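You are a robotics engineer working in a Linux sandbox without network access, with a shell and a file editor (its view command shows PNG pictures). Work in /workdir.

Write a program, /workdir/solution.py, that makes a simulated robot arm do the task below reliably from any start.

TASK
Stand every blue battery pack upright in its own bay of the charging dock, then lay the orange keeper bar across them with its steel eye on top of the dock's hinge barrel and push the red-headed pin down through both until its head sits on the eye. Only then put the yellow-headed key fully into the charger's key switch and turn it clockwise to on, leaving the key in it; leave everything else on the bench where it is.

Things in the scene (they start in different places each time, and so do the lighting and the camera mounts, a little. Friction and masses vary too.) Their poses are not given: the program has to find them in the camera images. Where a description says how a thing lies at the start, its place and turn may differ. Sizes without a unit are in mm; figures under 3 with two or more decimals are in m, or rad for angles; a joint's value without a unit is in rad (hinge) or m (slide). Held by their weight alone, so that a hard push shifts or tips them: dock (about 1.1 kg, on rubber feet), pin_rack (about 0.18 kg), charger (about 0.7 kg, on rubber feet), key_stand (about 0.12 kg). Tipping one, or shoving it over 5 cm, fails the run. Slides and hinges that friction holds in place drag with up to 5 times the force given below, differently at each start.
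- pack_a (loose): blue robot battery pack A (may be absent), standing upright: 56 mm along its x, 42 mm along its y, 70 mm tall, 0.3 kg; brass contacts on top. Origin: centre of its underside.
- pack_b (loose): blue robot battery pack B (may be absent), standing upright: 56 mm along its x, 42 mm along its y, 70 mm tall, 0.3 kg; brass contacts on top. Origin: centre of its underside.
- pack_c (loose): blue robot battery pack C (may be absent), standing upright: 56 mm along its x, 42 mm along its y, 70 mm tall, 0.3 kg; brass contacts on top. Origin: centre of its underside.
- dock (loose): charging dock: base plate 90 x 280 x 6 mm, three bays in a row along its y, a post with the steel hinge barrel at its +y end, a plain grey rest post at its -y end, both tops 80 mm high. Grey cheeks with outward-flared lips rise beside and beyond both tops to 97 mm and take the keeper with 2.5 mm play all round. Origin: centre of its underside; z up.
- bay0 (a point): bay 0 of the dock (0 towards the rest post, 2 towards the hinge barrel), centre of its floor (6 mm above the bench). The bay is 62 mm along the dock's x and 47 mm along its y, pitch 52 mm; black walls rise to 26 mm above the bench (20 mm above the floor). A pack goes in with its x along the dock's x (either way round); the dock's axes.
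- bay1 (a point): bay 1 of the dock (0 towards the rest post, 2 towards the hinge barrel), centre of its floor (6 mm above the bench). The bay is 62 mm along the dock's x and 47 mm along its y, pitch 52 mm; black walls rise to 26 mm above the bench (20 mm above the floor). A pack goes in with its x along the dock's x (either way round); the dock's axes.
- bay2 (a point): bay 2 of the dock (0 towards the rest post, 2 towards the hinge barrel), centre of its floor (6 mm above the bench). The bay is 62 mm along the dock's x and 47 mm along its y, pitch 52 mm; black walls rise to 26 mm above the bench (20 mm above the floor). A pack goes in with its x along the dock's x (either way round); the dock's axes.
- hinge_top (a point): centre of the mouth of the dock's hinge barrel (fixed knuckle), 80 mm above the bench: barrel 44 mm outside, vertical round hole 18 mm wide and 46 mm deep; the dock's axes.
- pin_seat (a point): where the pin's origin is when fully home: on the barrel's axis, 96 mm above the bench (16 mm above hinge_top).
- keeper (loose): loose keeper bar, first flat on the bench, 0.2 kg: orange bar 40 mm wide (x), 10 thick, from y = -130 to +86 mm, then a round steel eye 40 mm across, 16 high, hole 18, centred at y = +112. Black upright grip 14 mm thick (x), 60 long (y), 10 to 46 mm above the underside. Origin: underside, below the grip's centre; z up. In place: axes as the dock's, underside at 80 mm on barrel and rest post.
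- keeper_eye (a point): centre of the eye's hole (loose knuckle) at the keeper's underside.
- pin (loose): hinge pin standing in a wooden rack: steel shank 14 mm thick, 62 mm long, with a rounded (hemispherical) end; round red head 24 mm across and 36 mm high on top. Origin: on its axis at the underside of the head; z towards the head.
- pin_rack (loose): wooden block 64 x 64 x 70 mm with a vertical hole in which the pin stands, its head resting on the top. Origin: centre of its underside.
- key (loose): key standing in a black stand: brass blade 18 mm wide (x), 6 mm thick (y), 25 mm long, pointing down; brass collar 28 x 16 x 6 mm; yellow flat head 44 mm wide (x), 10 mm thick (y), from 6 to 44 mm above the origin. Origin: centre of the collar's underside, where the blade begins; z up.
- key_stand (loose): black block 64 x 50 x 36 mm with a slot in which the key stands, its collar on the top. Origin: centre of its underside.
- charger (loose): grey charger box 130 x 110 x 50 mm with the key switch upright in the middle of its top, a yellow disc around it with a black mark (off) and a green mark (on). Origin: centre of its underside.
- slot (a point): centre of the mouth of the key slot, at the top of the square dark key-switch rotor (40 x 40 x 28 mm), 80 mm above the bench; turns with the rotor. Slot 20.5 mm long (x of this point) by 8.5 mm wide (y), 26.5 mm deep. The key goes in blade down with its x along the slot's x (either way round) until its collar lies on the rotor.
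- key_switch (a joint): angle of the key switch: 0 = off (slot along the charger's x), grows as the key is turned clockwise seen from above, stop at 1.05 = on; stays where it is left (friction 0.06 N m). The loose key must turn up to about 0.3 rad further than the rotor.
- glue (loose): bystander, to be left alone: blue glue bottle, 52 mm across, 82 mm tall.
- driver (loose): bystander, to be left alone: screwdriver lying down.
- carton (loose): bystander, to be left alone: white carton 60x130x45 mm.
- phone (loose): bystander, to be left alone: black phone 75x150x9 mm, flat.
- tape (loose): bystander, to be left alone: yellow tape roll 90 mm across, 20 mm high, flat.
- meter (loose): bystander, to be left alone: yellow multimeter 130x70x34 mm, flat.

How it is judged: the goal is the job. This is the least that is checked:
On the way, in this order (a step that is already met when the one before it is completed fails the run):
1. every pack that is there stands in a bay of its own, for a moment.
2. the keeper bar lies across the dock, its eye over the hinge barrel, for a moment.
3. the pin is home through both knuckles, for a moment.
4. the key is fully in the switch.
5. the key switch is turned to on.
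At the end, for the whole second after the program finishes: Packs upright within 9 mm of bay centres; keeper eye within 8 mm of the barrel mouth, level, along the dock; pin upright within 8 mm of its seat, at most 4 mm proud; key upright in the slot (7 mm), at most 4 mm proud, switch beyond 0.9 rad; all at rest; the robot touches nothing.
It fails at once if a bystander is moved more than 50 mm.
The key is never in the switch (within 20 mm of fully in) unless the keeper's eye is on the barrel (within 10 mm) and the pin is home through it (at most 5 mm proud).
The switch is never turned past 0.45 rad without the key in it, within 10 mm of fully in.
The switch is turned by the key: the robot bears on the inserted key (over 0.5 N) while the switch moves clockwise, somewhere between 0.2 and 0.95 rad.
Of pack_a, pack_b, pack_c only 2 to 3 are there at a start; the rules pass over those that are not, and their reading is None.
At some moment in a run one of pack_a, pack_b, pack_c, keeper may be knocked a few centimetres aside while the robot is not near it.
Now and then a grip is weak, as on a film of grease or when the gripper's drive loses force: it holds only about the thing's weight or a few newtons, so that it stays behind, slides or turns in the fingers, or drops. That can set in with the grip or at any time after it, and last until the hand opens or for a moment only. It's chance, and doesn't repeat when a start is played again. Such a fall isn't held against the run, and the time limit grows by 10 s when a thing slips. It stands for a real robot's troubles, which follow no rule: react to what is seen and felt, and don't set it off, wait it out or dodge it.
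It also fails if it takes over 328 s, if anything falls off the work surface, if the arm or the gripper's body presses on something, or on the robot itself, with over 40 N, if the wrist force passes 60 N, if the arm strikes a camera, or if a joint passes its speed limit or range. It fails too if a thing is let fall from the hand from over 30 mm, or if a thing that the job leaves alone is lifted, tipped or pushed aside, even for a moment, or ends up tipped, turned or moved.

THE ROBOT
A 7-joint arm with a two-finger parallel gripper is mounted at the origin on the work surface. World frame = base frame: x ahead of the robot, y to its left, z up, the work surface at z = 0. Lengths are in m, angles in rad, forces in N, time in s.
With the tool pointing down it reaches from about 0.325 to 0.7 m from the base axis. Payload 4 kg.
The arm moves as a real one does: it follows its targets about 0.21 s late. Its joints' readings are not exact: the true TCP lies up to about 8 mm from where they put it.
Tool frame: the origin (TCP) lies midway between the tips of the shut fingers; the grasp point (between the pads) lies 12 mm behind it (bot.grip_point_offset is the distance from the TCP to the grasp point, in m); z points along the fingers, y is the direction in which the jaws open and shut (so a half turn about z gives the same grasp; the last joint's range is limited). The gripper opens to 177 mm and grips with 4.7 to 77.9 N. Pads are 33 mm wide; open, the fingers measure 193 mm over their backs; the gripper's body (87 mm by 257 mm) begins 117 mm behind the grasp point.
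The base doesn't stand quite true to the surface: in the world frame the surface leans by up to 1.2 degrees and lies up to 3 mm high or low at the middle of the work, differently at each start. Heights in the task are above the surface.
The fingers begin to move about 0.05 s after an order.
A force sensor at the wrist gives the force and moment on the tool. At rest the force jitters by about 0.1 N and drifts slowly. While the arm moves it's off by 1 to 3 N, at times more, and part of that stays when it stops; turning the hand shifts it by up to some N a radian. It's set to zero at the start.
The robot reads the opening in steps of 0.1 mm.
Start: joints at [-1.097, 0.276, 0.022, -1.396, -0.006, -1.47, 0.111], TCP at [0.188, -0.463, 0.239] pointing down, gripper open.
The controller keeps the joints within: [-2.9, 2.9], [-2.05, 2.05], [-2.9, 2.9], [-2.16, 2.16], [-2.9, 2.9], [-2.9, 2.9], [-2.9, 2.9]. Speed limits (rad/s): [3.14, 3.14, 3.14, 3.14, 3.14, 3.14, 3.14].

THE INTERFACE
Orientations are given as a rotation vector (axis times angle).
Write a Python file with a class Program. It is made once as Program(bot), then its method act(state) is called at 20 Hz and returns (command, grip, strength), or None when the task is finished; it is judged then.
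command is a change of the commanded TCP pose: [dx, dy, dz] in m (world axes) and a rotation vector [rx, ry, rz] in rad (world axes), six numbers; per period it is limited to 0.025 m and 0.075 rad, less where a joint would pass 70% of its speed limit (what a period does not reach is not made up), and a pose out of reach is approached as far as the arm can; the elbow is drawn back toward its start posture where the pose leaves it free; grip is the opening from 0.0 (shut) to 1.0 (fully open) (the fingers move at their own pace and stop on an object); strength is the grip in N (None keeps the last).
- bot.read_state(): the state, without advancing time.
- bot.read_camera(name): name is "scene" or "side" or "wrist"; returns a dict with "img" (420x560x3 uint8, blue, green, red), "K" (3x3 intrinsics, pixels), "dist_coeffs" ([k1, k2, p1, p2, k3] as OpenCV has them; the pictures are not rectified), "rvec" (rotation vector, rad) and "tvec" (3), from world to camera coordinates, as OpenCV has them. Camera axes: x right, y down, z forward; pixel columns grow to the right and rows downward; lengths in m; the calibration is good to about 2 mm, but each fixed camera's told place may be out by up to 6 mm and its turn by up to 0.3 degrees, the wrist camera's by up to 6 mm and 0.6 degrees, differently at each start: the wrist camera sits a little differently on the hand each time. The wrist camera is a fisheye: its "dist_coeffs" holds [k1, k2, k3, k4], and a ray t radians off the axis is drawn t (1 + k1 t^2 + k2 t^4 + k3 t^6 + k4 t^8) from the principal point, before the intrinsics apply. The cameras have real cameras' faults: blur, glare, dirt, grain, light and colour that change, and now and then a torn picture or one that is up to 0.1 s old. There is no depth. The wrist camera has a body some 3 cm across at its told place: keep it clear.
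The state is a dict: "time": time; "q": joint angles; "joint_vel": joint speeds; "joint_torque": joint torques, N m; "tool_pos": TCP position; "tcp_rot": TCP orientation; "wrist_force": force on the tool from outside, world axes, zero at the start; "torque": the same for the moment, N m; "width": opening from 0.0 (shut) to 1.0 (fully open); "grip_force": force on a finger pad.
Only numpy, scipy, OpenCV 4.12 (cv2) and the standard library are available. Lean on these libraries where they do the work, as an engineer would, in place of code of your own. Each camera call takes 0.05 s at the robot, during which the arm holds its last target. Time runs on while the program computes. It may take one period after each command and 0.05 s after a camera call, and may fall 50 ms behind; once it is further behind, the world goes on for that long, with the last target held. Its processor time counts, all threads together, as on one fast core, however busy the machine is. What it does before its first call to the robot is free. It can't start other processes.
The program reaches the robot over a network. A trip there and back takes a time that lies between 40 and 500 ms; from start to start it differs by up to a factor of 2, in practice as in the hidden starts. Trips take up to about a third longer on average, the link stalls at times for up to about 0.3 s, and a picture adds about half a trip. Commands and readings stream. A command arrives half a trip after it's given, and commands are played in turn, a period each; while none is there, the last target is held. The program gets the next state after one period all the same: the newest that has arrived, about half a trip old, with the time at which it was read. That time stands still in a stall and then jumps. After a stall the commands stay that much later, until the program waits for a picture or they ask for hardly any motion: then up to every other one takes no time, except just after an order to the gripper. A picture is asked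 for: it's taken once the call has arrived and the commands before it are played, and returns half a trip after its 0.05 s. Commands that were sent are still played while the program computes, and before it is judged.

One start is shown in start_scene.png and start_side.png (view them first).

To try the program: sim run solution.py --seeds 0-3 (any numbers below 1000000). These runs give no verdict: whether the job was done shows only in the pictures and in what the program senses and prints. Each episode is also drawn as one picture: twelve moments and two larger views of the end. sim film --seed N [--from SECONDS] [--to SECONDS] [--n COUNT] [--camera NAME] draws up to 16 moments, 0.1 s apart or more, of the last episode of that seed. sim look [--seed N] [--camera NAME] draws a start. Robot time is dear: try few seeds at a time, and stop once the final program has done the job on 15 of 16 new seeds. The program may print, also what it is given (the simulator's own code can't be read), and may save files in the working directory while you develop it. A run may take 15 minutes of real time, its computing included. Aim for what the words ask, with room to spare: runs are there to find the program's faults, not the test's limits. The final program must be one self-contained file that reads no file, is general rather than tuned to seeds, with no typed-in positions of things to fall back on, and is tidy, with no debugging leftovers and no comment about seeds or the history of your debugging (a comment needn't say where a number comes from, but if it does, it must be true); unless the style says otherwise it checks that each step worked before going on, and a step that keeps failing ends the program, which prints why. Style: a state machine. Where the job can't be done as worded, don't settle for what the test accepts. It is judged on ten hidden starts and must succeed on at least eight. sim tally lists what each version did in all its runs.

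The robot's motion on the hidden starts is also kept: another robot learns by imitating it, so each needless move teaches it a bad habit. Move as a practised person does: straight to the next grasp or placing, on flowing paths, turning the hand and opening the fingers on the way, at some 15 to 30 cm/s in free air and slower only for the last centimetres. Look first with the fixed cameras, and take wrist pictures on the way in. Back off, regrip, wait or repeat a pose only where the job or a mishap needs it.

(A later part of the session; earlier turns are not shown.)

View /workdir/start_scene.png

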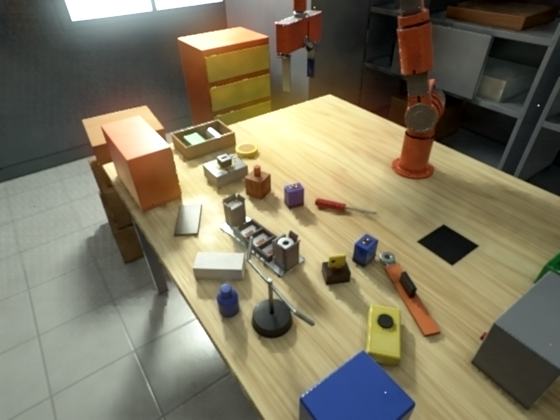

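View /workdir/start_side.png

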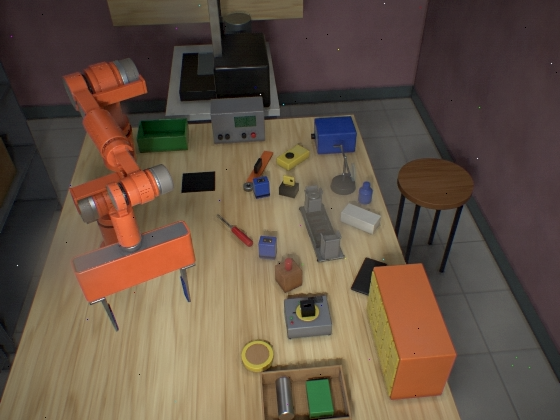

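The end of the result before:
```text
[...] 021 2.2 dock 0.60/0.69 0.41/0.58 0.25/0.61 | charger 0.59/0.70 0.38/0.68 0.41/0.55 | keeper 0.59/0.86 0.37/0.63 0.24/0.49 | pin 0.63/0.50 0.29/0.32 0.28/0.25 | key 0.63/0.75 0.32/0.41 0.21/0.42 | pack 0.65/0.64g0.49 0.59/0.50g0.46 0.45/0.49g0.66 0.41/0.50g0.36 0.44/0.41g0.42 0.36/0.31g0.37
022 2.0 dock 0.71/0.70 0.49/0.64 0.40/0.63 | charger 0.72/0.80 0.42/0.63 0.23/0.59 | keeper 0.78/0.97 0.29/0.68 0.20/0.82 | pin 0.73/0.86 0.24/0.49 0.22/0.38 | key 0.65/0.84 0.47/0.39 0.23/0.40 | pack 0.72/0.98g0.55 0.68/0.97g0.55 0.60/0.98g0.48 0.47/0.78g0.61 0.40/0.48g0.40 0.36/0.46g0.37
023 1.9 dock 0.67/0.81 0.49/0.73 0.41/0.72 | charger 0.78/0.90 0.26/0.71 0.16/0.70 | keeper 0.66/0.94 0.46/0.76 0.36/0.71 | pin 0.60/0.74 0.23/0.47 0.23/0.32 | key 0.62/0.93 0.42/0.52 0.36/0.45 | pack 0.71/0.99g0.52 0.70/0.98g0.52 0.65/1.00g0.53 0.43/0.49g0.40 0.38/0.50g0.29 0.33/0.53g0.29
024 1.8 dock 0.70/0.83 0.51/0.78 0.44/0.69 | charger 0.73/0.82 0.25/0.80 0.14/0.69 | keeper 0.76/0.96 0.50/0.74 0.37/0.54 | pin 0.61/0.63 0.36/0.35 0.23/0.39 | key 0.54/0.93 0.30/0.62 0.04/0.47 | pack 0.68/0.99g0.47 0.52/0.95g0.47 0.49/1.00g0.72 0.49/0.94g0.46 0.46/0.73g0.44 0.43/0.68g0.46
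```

```bash
cd /workdir/dev; python3 - <<'EOF'
s=open('p5_find.py').read()
i=s.index('    def find(self')
s=s[:i]+'''    def exclude(self, thing):
        """Nothing else stands where this thing does."""
        corners = apply(inverse(self.bench) @ thing.pose, thing.shape.corners)[:, 1::-1]
        taken = np.zeros(self.allowed.shape, np.uint8)
        cv2.fillConvexPoly(taken, cv2.convexHull(np.int32(np.rint((corners - self.grid[0, 0, ::-1]) / CELL))), 1)
        self.allowed &= cv2.dilate(taken, np.ones((3, 3))) == 0

    def candidates(self, look, count, ignore=()):
        """Yields (edge score, colour score, pose on the bench), the best colour first."""
        for colour_score, position, yaw in self.proposals(look, count):
            yaws = np.arange(0, look.period, 15 * DEG) if look.yaws_to_try is None else yaw + look.yaws_to_try
            score, T = self.match(look, position, yaws, ignore)
            if T is not None:
                yield score, colour_score, T

    def best(self, look, ignore=()):
        """The most convincing candidate: (edge score, pose on the bench)."""
        found = [(0.0, 0.0, None)]
        for candidate in self.candidates(look, 4, ignore):
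            found.append(candidate)
            if candidate[0] > 0.62:
                break
        score, _, T = max(found, key=lambda c: c[0] + 0.3 * c[1])
        return score, T
'''
open('p5_find.py','w').write(s)
EOF
cat > t1.py <<'EOF'
from lib import *
exec(''.join(open(f).read() for f in 'p1_geom.py p2_models.py p3_view.py p4_world.py p5_find.py viz.py'.split()))
import time
ims=[]
for f in sorted(glob.glob('data/s0*.pkl')):
    P=[Picture(*p) for p in pickle.load(open(f,'rb'))['pics'][:3]]
    w=World(); t0=time.time()
    for p in P: w.take_in(p)
    out=['hand %.2f'%w.measure(P[2],w.hand)]
    F=Finder(w,P[:2])
    def accept(k,T0):
        for kind,T in LOOKS[k].members:
            t=w.add(kind,w.bench,T0@T,spread((5,5,.1),(.05,.05,4))); F.exclude(t)
            for p in P[:2]: w.measure(p,t)
    for k in 'charger dock keeper pin key'.split():
        s,T=F.best(LOOKS[k]); out.append('%s %.2f'%(k,s)); accept(k,T)
    for s,c,T in list(F.candidates(LOOKS['pack'],6)):
        g=F.match(LOOKS['glue'],T[:2,3],[0])[0]; out.append('%.2f/%.2f g%.2f r%.2f'%(s,c,g,np.linalg.norm((w.bench.pose@T)[:2,3])))
        if s>g+.02 and s>.48: accept('pack',T)
    print(f[-7:-4],'%.1f'%(time.time()-t0),' | '.join(out))
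    ims.append(np.hstack([overlay(w,P[0],2,w.things)[240:740,330:960],overlay(w,P[1],2,w.things)[240:740,400:800]]))
    print('      ',' '.join('%s(%.2f %.2f %.0f)'%(t.kind,*t.pose[:2,3],heading(t.pose)/DEG) for t in w.things if t.kind not in('rotor','rack','stand')))
for k in range(3): cv2.imwrite('v%d.png'%k,np.vstack([np.hstack(ims[i:i+2]) for i in range(8*k,8*k+8,2)]))
EOF
export OPENBLAS_NUM_THREADS=1; python3 t1.py
```

View /workdir/dev/v1.png

```text
001 2.3 hand 0.97 | charger 0.73 | dock 0.68 | keeper 0.71 | pin 0.71 | key 0.61 | 0.43/0.97 g0.57 r0.77 | 0.69/0.89 g0.56 r0.53 | 0.58/0.75 g0.49 r0.52 | 0.69/0.75 g0.51 r0.49 | 0.41/0.62 g0.36 r0.51 | 0.38/0.53 g0.37 r0.78
       charger(0.52 -0.34 -3) dock(0.65 0.04 6) keeper(0.39 0.28 -122) pin(0.58 0.25 76) key(0.33 -0.31 -4) pack(0.50 -0.16 170) pack(0.51 0.07 13) pack(0.49 -0.02 17)
002 1.8 hand 0.98 | charger 0.73 | dock 0.64 | keeper 0.61 | pin 0.64 | key 0.66 | 0.43/1.00 g0.70 r0.76 | 0.73/1.00 g0.44 r0.47 | 0.69/0.58 g0.52 r0.43 | 0.36/0.50 g0.40 r0.78 | 0.38/0.41 g0.39 r0.49
       charger(0.56 -0.18 167) dock(0.63 0.10 -6) keeper(0.51 0.21 146) pin(0.37 -0.39 55) key(0.57 0.41 8) pack(0.47 0.06 166) pack(0.35 -0.24 7)
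003 1.9 hand 1.00 | charger 0.74 | dock 0.62 | keeper 0.75 | pin 0.65 | key 0.62 | 0.69/0.99 g0.49 r0.42 | 0.72/0.94 g0.54 r0.44 | 0.66/0.85 g0.49 r0.54 | 0.44/0.80 g0.63 r0.78 | 0.49/0.62 g0.52 r0.56 | 0.34/0.45 g0.36 r0.43
       charger(0.51 -0.31 170) dock(0.68 -0.04 1) keeper(0.42 0.41 -162) pin(0.38 -0.30 70) key(0.57 0.27 24) pack(0.40 0.14 163) pack(0.44 0.02 18) pack(0.54 -0.04 33)
004 2.5 hand 0.99 | charger 0.70 | dock 0.65 | keeper 0.70 | pin 0.66 | key 0.51 | 0.65/0.99 g0.52 r0.48 | 0.62/0.93 g0.46 r0.44 | 0.41/0.90 g0.37 r0.75 | 0.41/0.65 g0.47 r0.78 | 0.50/0.60 g0.37 r0.46 | 0.45/0.59 g0.49 r0.49
       charger(0.50 -0.35 170) dock(0.62 0.04 -6) keeper(0.44 0.29 171) pin(0.64 0.26 6) key(0.31 -0.31 -7) pack(0.48 0.03 154) pack(0.44 -0.09 12) pack(0.44 -0.08 140)
005 1.9 hand 0.66 | charger 0.63 | dock 0.64 | keeper 0.71 | pin 0.69 | key 0.73 | 0.45/0.87 g0.63 r0.74 | 0.43/0.77 g0.38 r0.76 | 0.71/0.72 g0.54 r0.43 | 0.42/0.49 g0.39 r0.80 | 0.39/0.44 g0.32 r0.71 | 0.36/0.36 g0.31 r0.74
       charger(0.46 -0.34 167) dock(0.63 -0.06 -3) keeper(0.51 0.39 62) pin(0.52 -0.17 -5) key(0.49 0.28 19) pack(0.41 0.13 4)
006 2.3 hand 0.99 | charger 0.67 | dock 0.67 | keeper 0.66 | pin 0.71 | key 0.67 | 0.44/1.00 g0.49 r0.75 | 0.63/0.97 g0.41 r0.54 | 0.40/0.77 g0.51 r0.77 | 0.54/0.72 g0.46 r0.56 | 0.47/0.63 g0.36 r0.57 | 0.45/0.46 g0.55 r0.54
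       charger(0.61 -0.38 -5) dock(0.54 -0.03 -2) keeper(0.41 0.33 -167) pin(0.35 -0.29 27) key(0.62 0.19 15) pack(0.49 0.22 49) pack(0.51 -0.24 56)
007 2.5 hand 1.00 | charger 0.69 | dock 0.58 | keeper 0.67 | pin 0.67 | key 0.64 | 0.65/0.97 g0.48 r0.45 | 0.41/0.94 g0.59 r0.72 | 0.68/0.85 g0.50 r0.48 | 0.47/0.68 g0.47 r0.48 | 0.46/0.62 g0.33 r0.70 | 0.40/0.45 g0.38 r0.50
       charger(0.48 -0.18 6) dock(0.67 -0.08 6) keeper(0.51 0.30 75) pin(0.42 -0.42 -3) key(0.53 0.42 30) pack(0.41 0.20 40) pack(0.48 0.06 -3)
008 2.5 hand 0.99 | charger 0.76 | dock 0.68 | keeper 0.70 | pin 0.71 | key 0.68 | 0.71/0.97 g0.51 r0.51 | 0.71/0.96 g0.51 r0.44 | 0.66/0.93 g0.53 r0.50 | 0.41/0.79 g0.52 r0.77 | 0.41/0.52 g0.45 r0.50 | 0.42/0.46 g0.38 r0.78
       charger(0.62 -0.23 -4) dock(0.66 0.12 4) keeper(0.36 0.29 6) pin(0.44 -0.30 75) key(0.62 0.38 -5) pack(0.50 0.08 153) pack(0.44 -0.03 5) pack(0.47 -0.15 12)
009 3.2 hand 1.00 | charger 0.66 | dock 0.52 | keeper 0.59 | pin 0.60 | key 0.67 | 0.74/0.93 g0.50 r0.50 | 0.47/0.86 g0.64 r0.80 | 0.79/0.86 g0.51 r0.52 | 0.77/0.71 g0.52 r0.54 | 0.31/0.45 g0.25 r0.46 | 0.38/0.37 g0.37 r0.78
       charger(0.61 -0.37 12) dock(0.68 0.00 4) keeper(0.46 0.32 -118) pin(0.39 -0.21 83) key(0.61 0.20 18) pack(0.47 0.15 -6) pack(0.52 -0.00 139) pack(0.51 -0.18 154)
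010 2.4 hand 0.98 | charger 0.67 | dock 0.57 | keeper 0.64 | pin 0.69 | key 0.60 | 0.42/0.98 g0.53 r0.74 | 0.70/0.96 g0.50 r0.46 | 0.75/0.94 g0.54 r0.48 | 0.46/0.67 g0.50 r0.75 | 0.36/0.44 g0.28 r0.49 | 0.31/0.40 g0.33 r0.49
       charger(0.60 -0.32 9) dock(0.63 -0.00 175) keeper(0.40 0.32 176) pin(0.63 0.31 83) key(0.42 -0.27 23) pack(0.44 0.15 22) pack(0.45 -0.15 20)
011 2.0 hand 0.98 | charger 0.72 | dock 0.60 | keeper 0.74 | pin 0.72 | key 0.69 | 0.43/0.99 g0.65 r0.76 | 0.62/0.98 g0.49 r0.51 | 0.76/0.96 g0.55 r0.53 | 0.53/0.96 g0.52 r0.50 | 0.38/0.78 g0.32 r0.48 | 0.39/0.54 g0.35 r0.78
       charger(0.63 -0.31 174) dock(0.65 0.01 3) keeper(0.43 0.25 -22) pin(0.39 -0.30 -1) key(0.65 0.28 154) pack(0.49 0.14 42) pack(0.50 -0.17 156)
012 2.3 hand 0.99 | charger 0.65 | dock 0.67 | keeper 0.65 | pin 0.67 | key 0.61 | 0.43/0.82 g0.57 r0.76 | 0.72/0.53 g0.57 r0.43 | 0.41/0.52 g0.46 r0.78 | 0.59/0.49 g0.50 r0.45 | 0.33/0.34 g0.42 r0.46 | 0.26/0.34 g0.10 r0.39
       charger(0.64 -0.29 171) dock(0.64 -0.01 5) keeper(0.36 0.44 -118) pin(0.56 0.22 7) key(0.43 -0.23 18) pack(0.40 -0.14 -9) pack(0.44 0.09 33)
013 1.9 hand 0.99 | charger 0.72 | dock 0.67 | keeper 0.70 | pin 0.69 | key 0.67 | 0.75/0.97 g0.47 r0.45 | 0.65/0.92 g0.52 r0.44 | 0.66/0.81 g0.54 r0.45 | 0.43/0.68 g0.60 r0.76 | 0.33/0.51 g0.37 r0.43 | 0.42/0.47 g0.37 r0.79
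       charger(0.63 -0.30 166) dock(0.64 0.16 -3) keeper(0.39 0.36 161) pin(0.56 0.36 40) key(0.45 -0.31 170) pack(0.40 0.19 34) pack(0.44 0.01 9) pack(0.43 -0.15 33)
014 1.8 hand 0.99 | charger 0.65 | dock 0.66 | keeper 0.70 | pin 0.71 | key 0.65 | 0.47/0.89 g0.66 r0.76 | 0.67/0.85 g0.51 r0.45 | 0.72/0.79 g0.50 r0.42 | 0.34/0.46 g0.36 r0.43 | 0.33/0.42 g0.34 r0.45 | 0.36/0.38 g0.37 r0.74
       charger(0.57 -0.36 6) dock(0.57 -0.00 5) keeper(0.37 0.20 -106) pin(0.61 0.26 45) key(0.38 -0.33 -2) pack(0.44 -0.08 3) pack(0.37 -0.19 156)
015 2.6 hand 0.93 | charger 0.65 | dock 0.51 | keeper 0.75 | pin 0.40 | key 0.61 | 0.45/1.00 g0.61 r0.75 | 0.64/0.87 g0.54 r0.58 | 0.63/0.83 g0.53 r0.50 | 0.41/0.63 g0.45 r0.50 | 0.39/0.46 g0.41 r0.77 | 0.36/0.42 g0.33 r0.71
       charger(0.55 -0.29 -5) dock(0.62 0.08 -7) keeper(0.33 0.41 177) pin(0.55 0.30 24) key(0.37 -0.23 23) pack(0.56 -0.16 164) pack(0.50 0.01 168)
016 2.2 hand 0.94 | charger 0.68 | dock 0.61 | keeper 0.58 | pin 0.55 | key 0.67 | 0.39/0.50 g0.52 r0.74 | 0.66/0.50 g0.47 r0.52 | 0.62/0.48 g0.44 r0.49 | 0.65/0.44 g0.45 r0.60 | 0.29/0.35 g0.27 r0.77 | 0.35/0.32 g0.31 r0.55
       charger(0.58 -0.42 11) dock(0.61 0.07 -2) keeper(0.46 0.37 -145) pin(0.55 0.42 34) key(0.37 -0.37 30) pack(0.49 0.16 2) pack(0.48 -0.12 7) pack(0.57 -0.20 27)
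017 2.8 hand 0.83 | charger 0.60 | dock 0.71 | keeper 0.71 | pin 0.59 | key 0.59 | 0.70/0.99 g0.49 r0.44 | 0.46/0.98 g0.69 r0.76 | 0.64/0.96 g0.54 r0.48 | 0.42/0.58 g0.44 r0.49 | 0.38/0.49 g0.36 r0.77 | 0.31/0.44 g0.24 r0.40
       charger(0.59 -0.32 3) dock(0.62 -0.02 -2) keeper(0.42 0.31 176) pin(0.64 0.26 2) key(0.40 -0.27 148) pack(0.44 0.01 -0) pack(0.46 -0.15 7)
018 2.8 hand 0.98 | charger 0.56 | dock 0.69 | keeper 0.71 | pin 0.71 | key 0.54 | 0.71/0.97 g0.50 r0.53 | 0.47/0.71 g0.66 r0.75 | 0.69/0.45 g0.48 r0.56 | 0.62/0.43 g0.49 r0.48 | 0.54/0.40 g0.55 r0.73 | 0.38/0.38 g0.36 r0.52
       charger(0.54 -0.37 1) dock(0.68 -0.02 -6) keeper(0.41 0.21 -13) pin(0.60 0.22 -3) key(0.35 -0.34 153) pack(0.53 0.07 171) pack(0.55 -0.07 5) pack(0.42 -0.24 21)
019 1.6 hand 0.93 | charger 0.74 | dock 0.72 | keeper 0.77 | pin 0.72 | key 0.68 | 0.46/0.99 g0.62 r0.75 | 0.72/0.98 g0.48 r0.49 | 0.70/0.95 g0.55 r0.46 | 0.37/0.51 g0.39 r0.77 | 0.35/0.35 g0.34 r0.51
       charger(0.59 -0.30 1) dock(0.60 0.05 -6) keeper(0.41 0.32 177) pin(0.62 0.30 -4) key(0.41 -0.29 6) pack(0.46 0.16 161) pack(0.46 0.00 159)
020 2.3 hand 1.00 | charger 0.72 | dock 0.65 | keeper 0.67 | pin 0.73 | key 0.56 | 0.70/1.00 g0.52 r0.45 | 0.62/1.00 g0.52 r0.46 | 0.41/1.00 g0.53 r0.75 | 0.68/0.97 g0.52 r0.58 | 0.40/0.79 g0.32 r0.78 | 0.44/0.66 g0.49 r0.57
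       charger(0.60 -0.33 13) dock(0.57 0.06 0) keeper(0.37 0.39 -172) pin(0.40 -0.33 56) key(0.64 0.29 18) pack(0.38 0.23 2) pack(0.46 0.05 157) pack(0.53 -0.23 -3)
021 2.4 hand 1.00 | charger 0.59 | dock 0.63 | keeper 0.60 | pin 0.65 | key 0.66 | 0.62/0.64 g0.49 r0.54 | 0.42/0.50 g0.36 r0.44 | 0.59/0.50 g0.46 r0.53 | 0.46/0.49 g0.65 r0.78 | 0.42/0.41 g0.41 r0.79 | 0.36/0.31 g0.38 r0.57
       charger(0.55 -0.21 169) dock(0.64 0.12 -6) keeper(0.33 0.31 -45) pin(0.38 -0.23 30) key(0.59 0.36 11) pack(0.51 0.19 21) pack(0.53 0.06 175)
022 1.8 hand 0.99 | charger 0.72 | dock 0.70 | keeper 0.78 | pin 0.73 | key 0.62 | 0.62/0.98 g0.51 r0.56 | 0.70/0.98 g0.54 r0.44 | 0.64/0.97 g0.55 r0.53 | 0.44/0.78 g0.58 r0.77 | 0.38/0.48 g0.38 r0.78 | 0.37/0.46 g0.36 r0.43
       charger(0.66 -0.22 10) dock(0.67 0.05 2) keeper(0.33 0.38 -135) pin(0.53 0.25 83) key(0.47 -0.25 17) pack(0.54 0.16 5) pack(0.40 -0.18 164) pack(0.53 -0.01 165)
023 1.7 hand 0.97 | charger 0.77 | dock 0.66 | keeper 0.69 | pin 0.63 | key 0.62 | 0.65/1.00 g0.52 r0.43 | 0.69/0.99 g0.50 r0.46 | 0.69/0.98 g0.51 r0.57 | 0.33/0.53 g0.33 r0.44 | 0.38/0.50 g0.25 r0.47 | 0.43/0.49 g0.35 r0.60
       charger(0.67 -0.25 172) dock(0.68 0.04 -5) keeper(0.40 0.41 167) pin(0.62 0.32 71) key(0.46 -0.26 175) pack(0.42 0.04 168) pack(0.44 -0.10 2) pack(0.57 -0.01 15)
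024 2.0 hand 0.67 | charger 0.73 | dock 0.71 | keeper 0.75 | pin 0.70 | key 0.55 | 0.48/1.00 g0.71 r0.74 | 0.72/0.99 g0.51 r0.45 | 0.61/0.95 g0.51 r0.46 | 0.48/0.94 g0.48 r0.44 | 0.41/0.73 g0.35 r0.48 | 0.43/0.68 g0.49 r0.46
       charger(0.60 -0.31 168) dock(0.59 -0.00 0) keeper(0.42 0.33 179) pin(0.43 -0.33 -5) key(0.63 0.29 6) pack(0.43 0.12 168) pack(0.44 -0.12 163)
```

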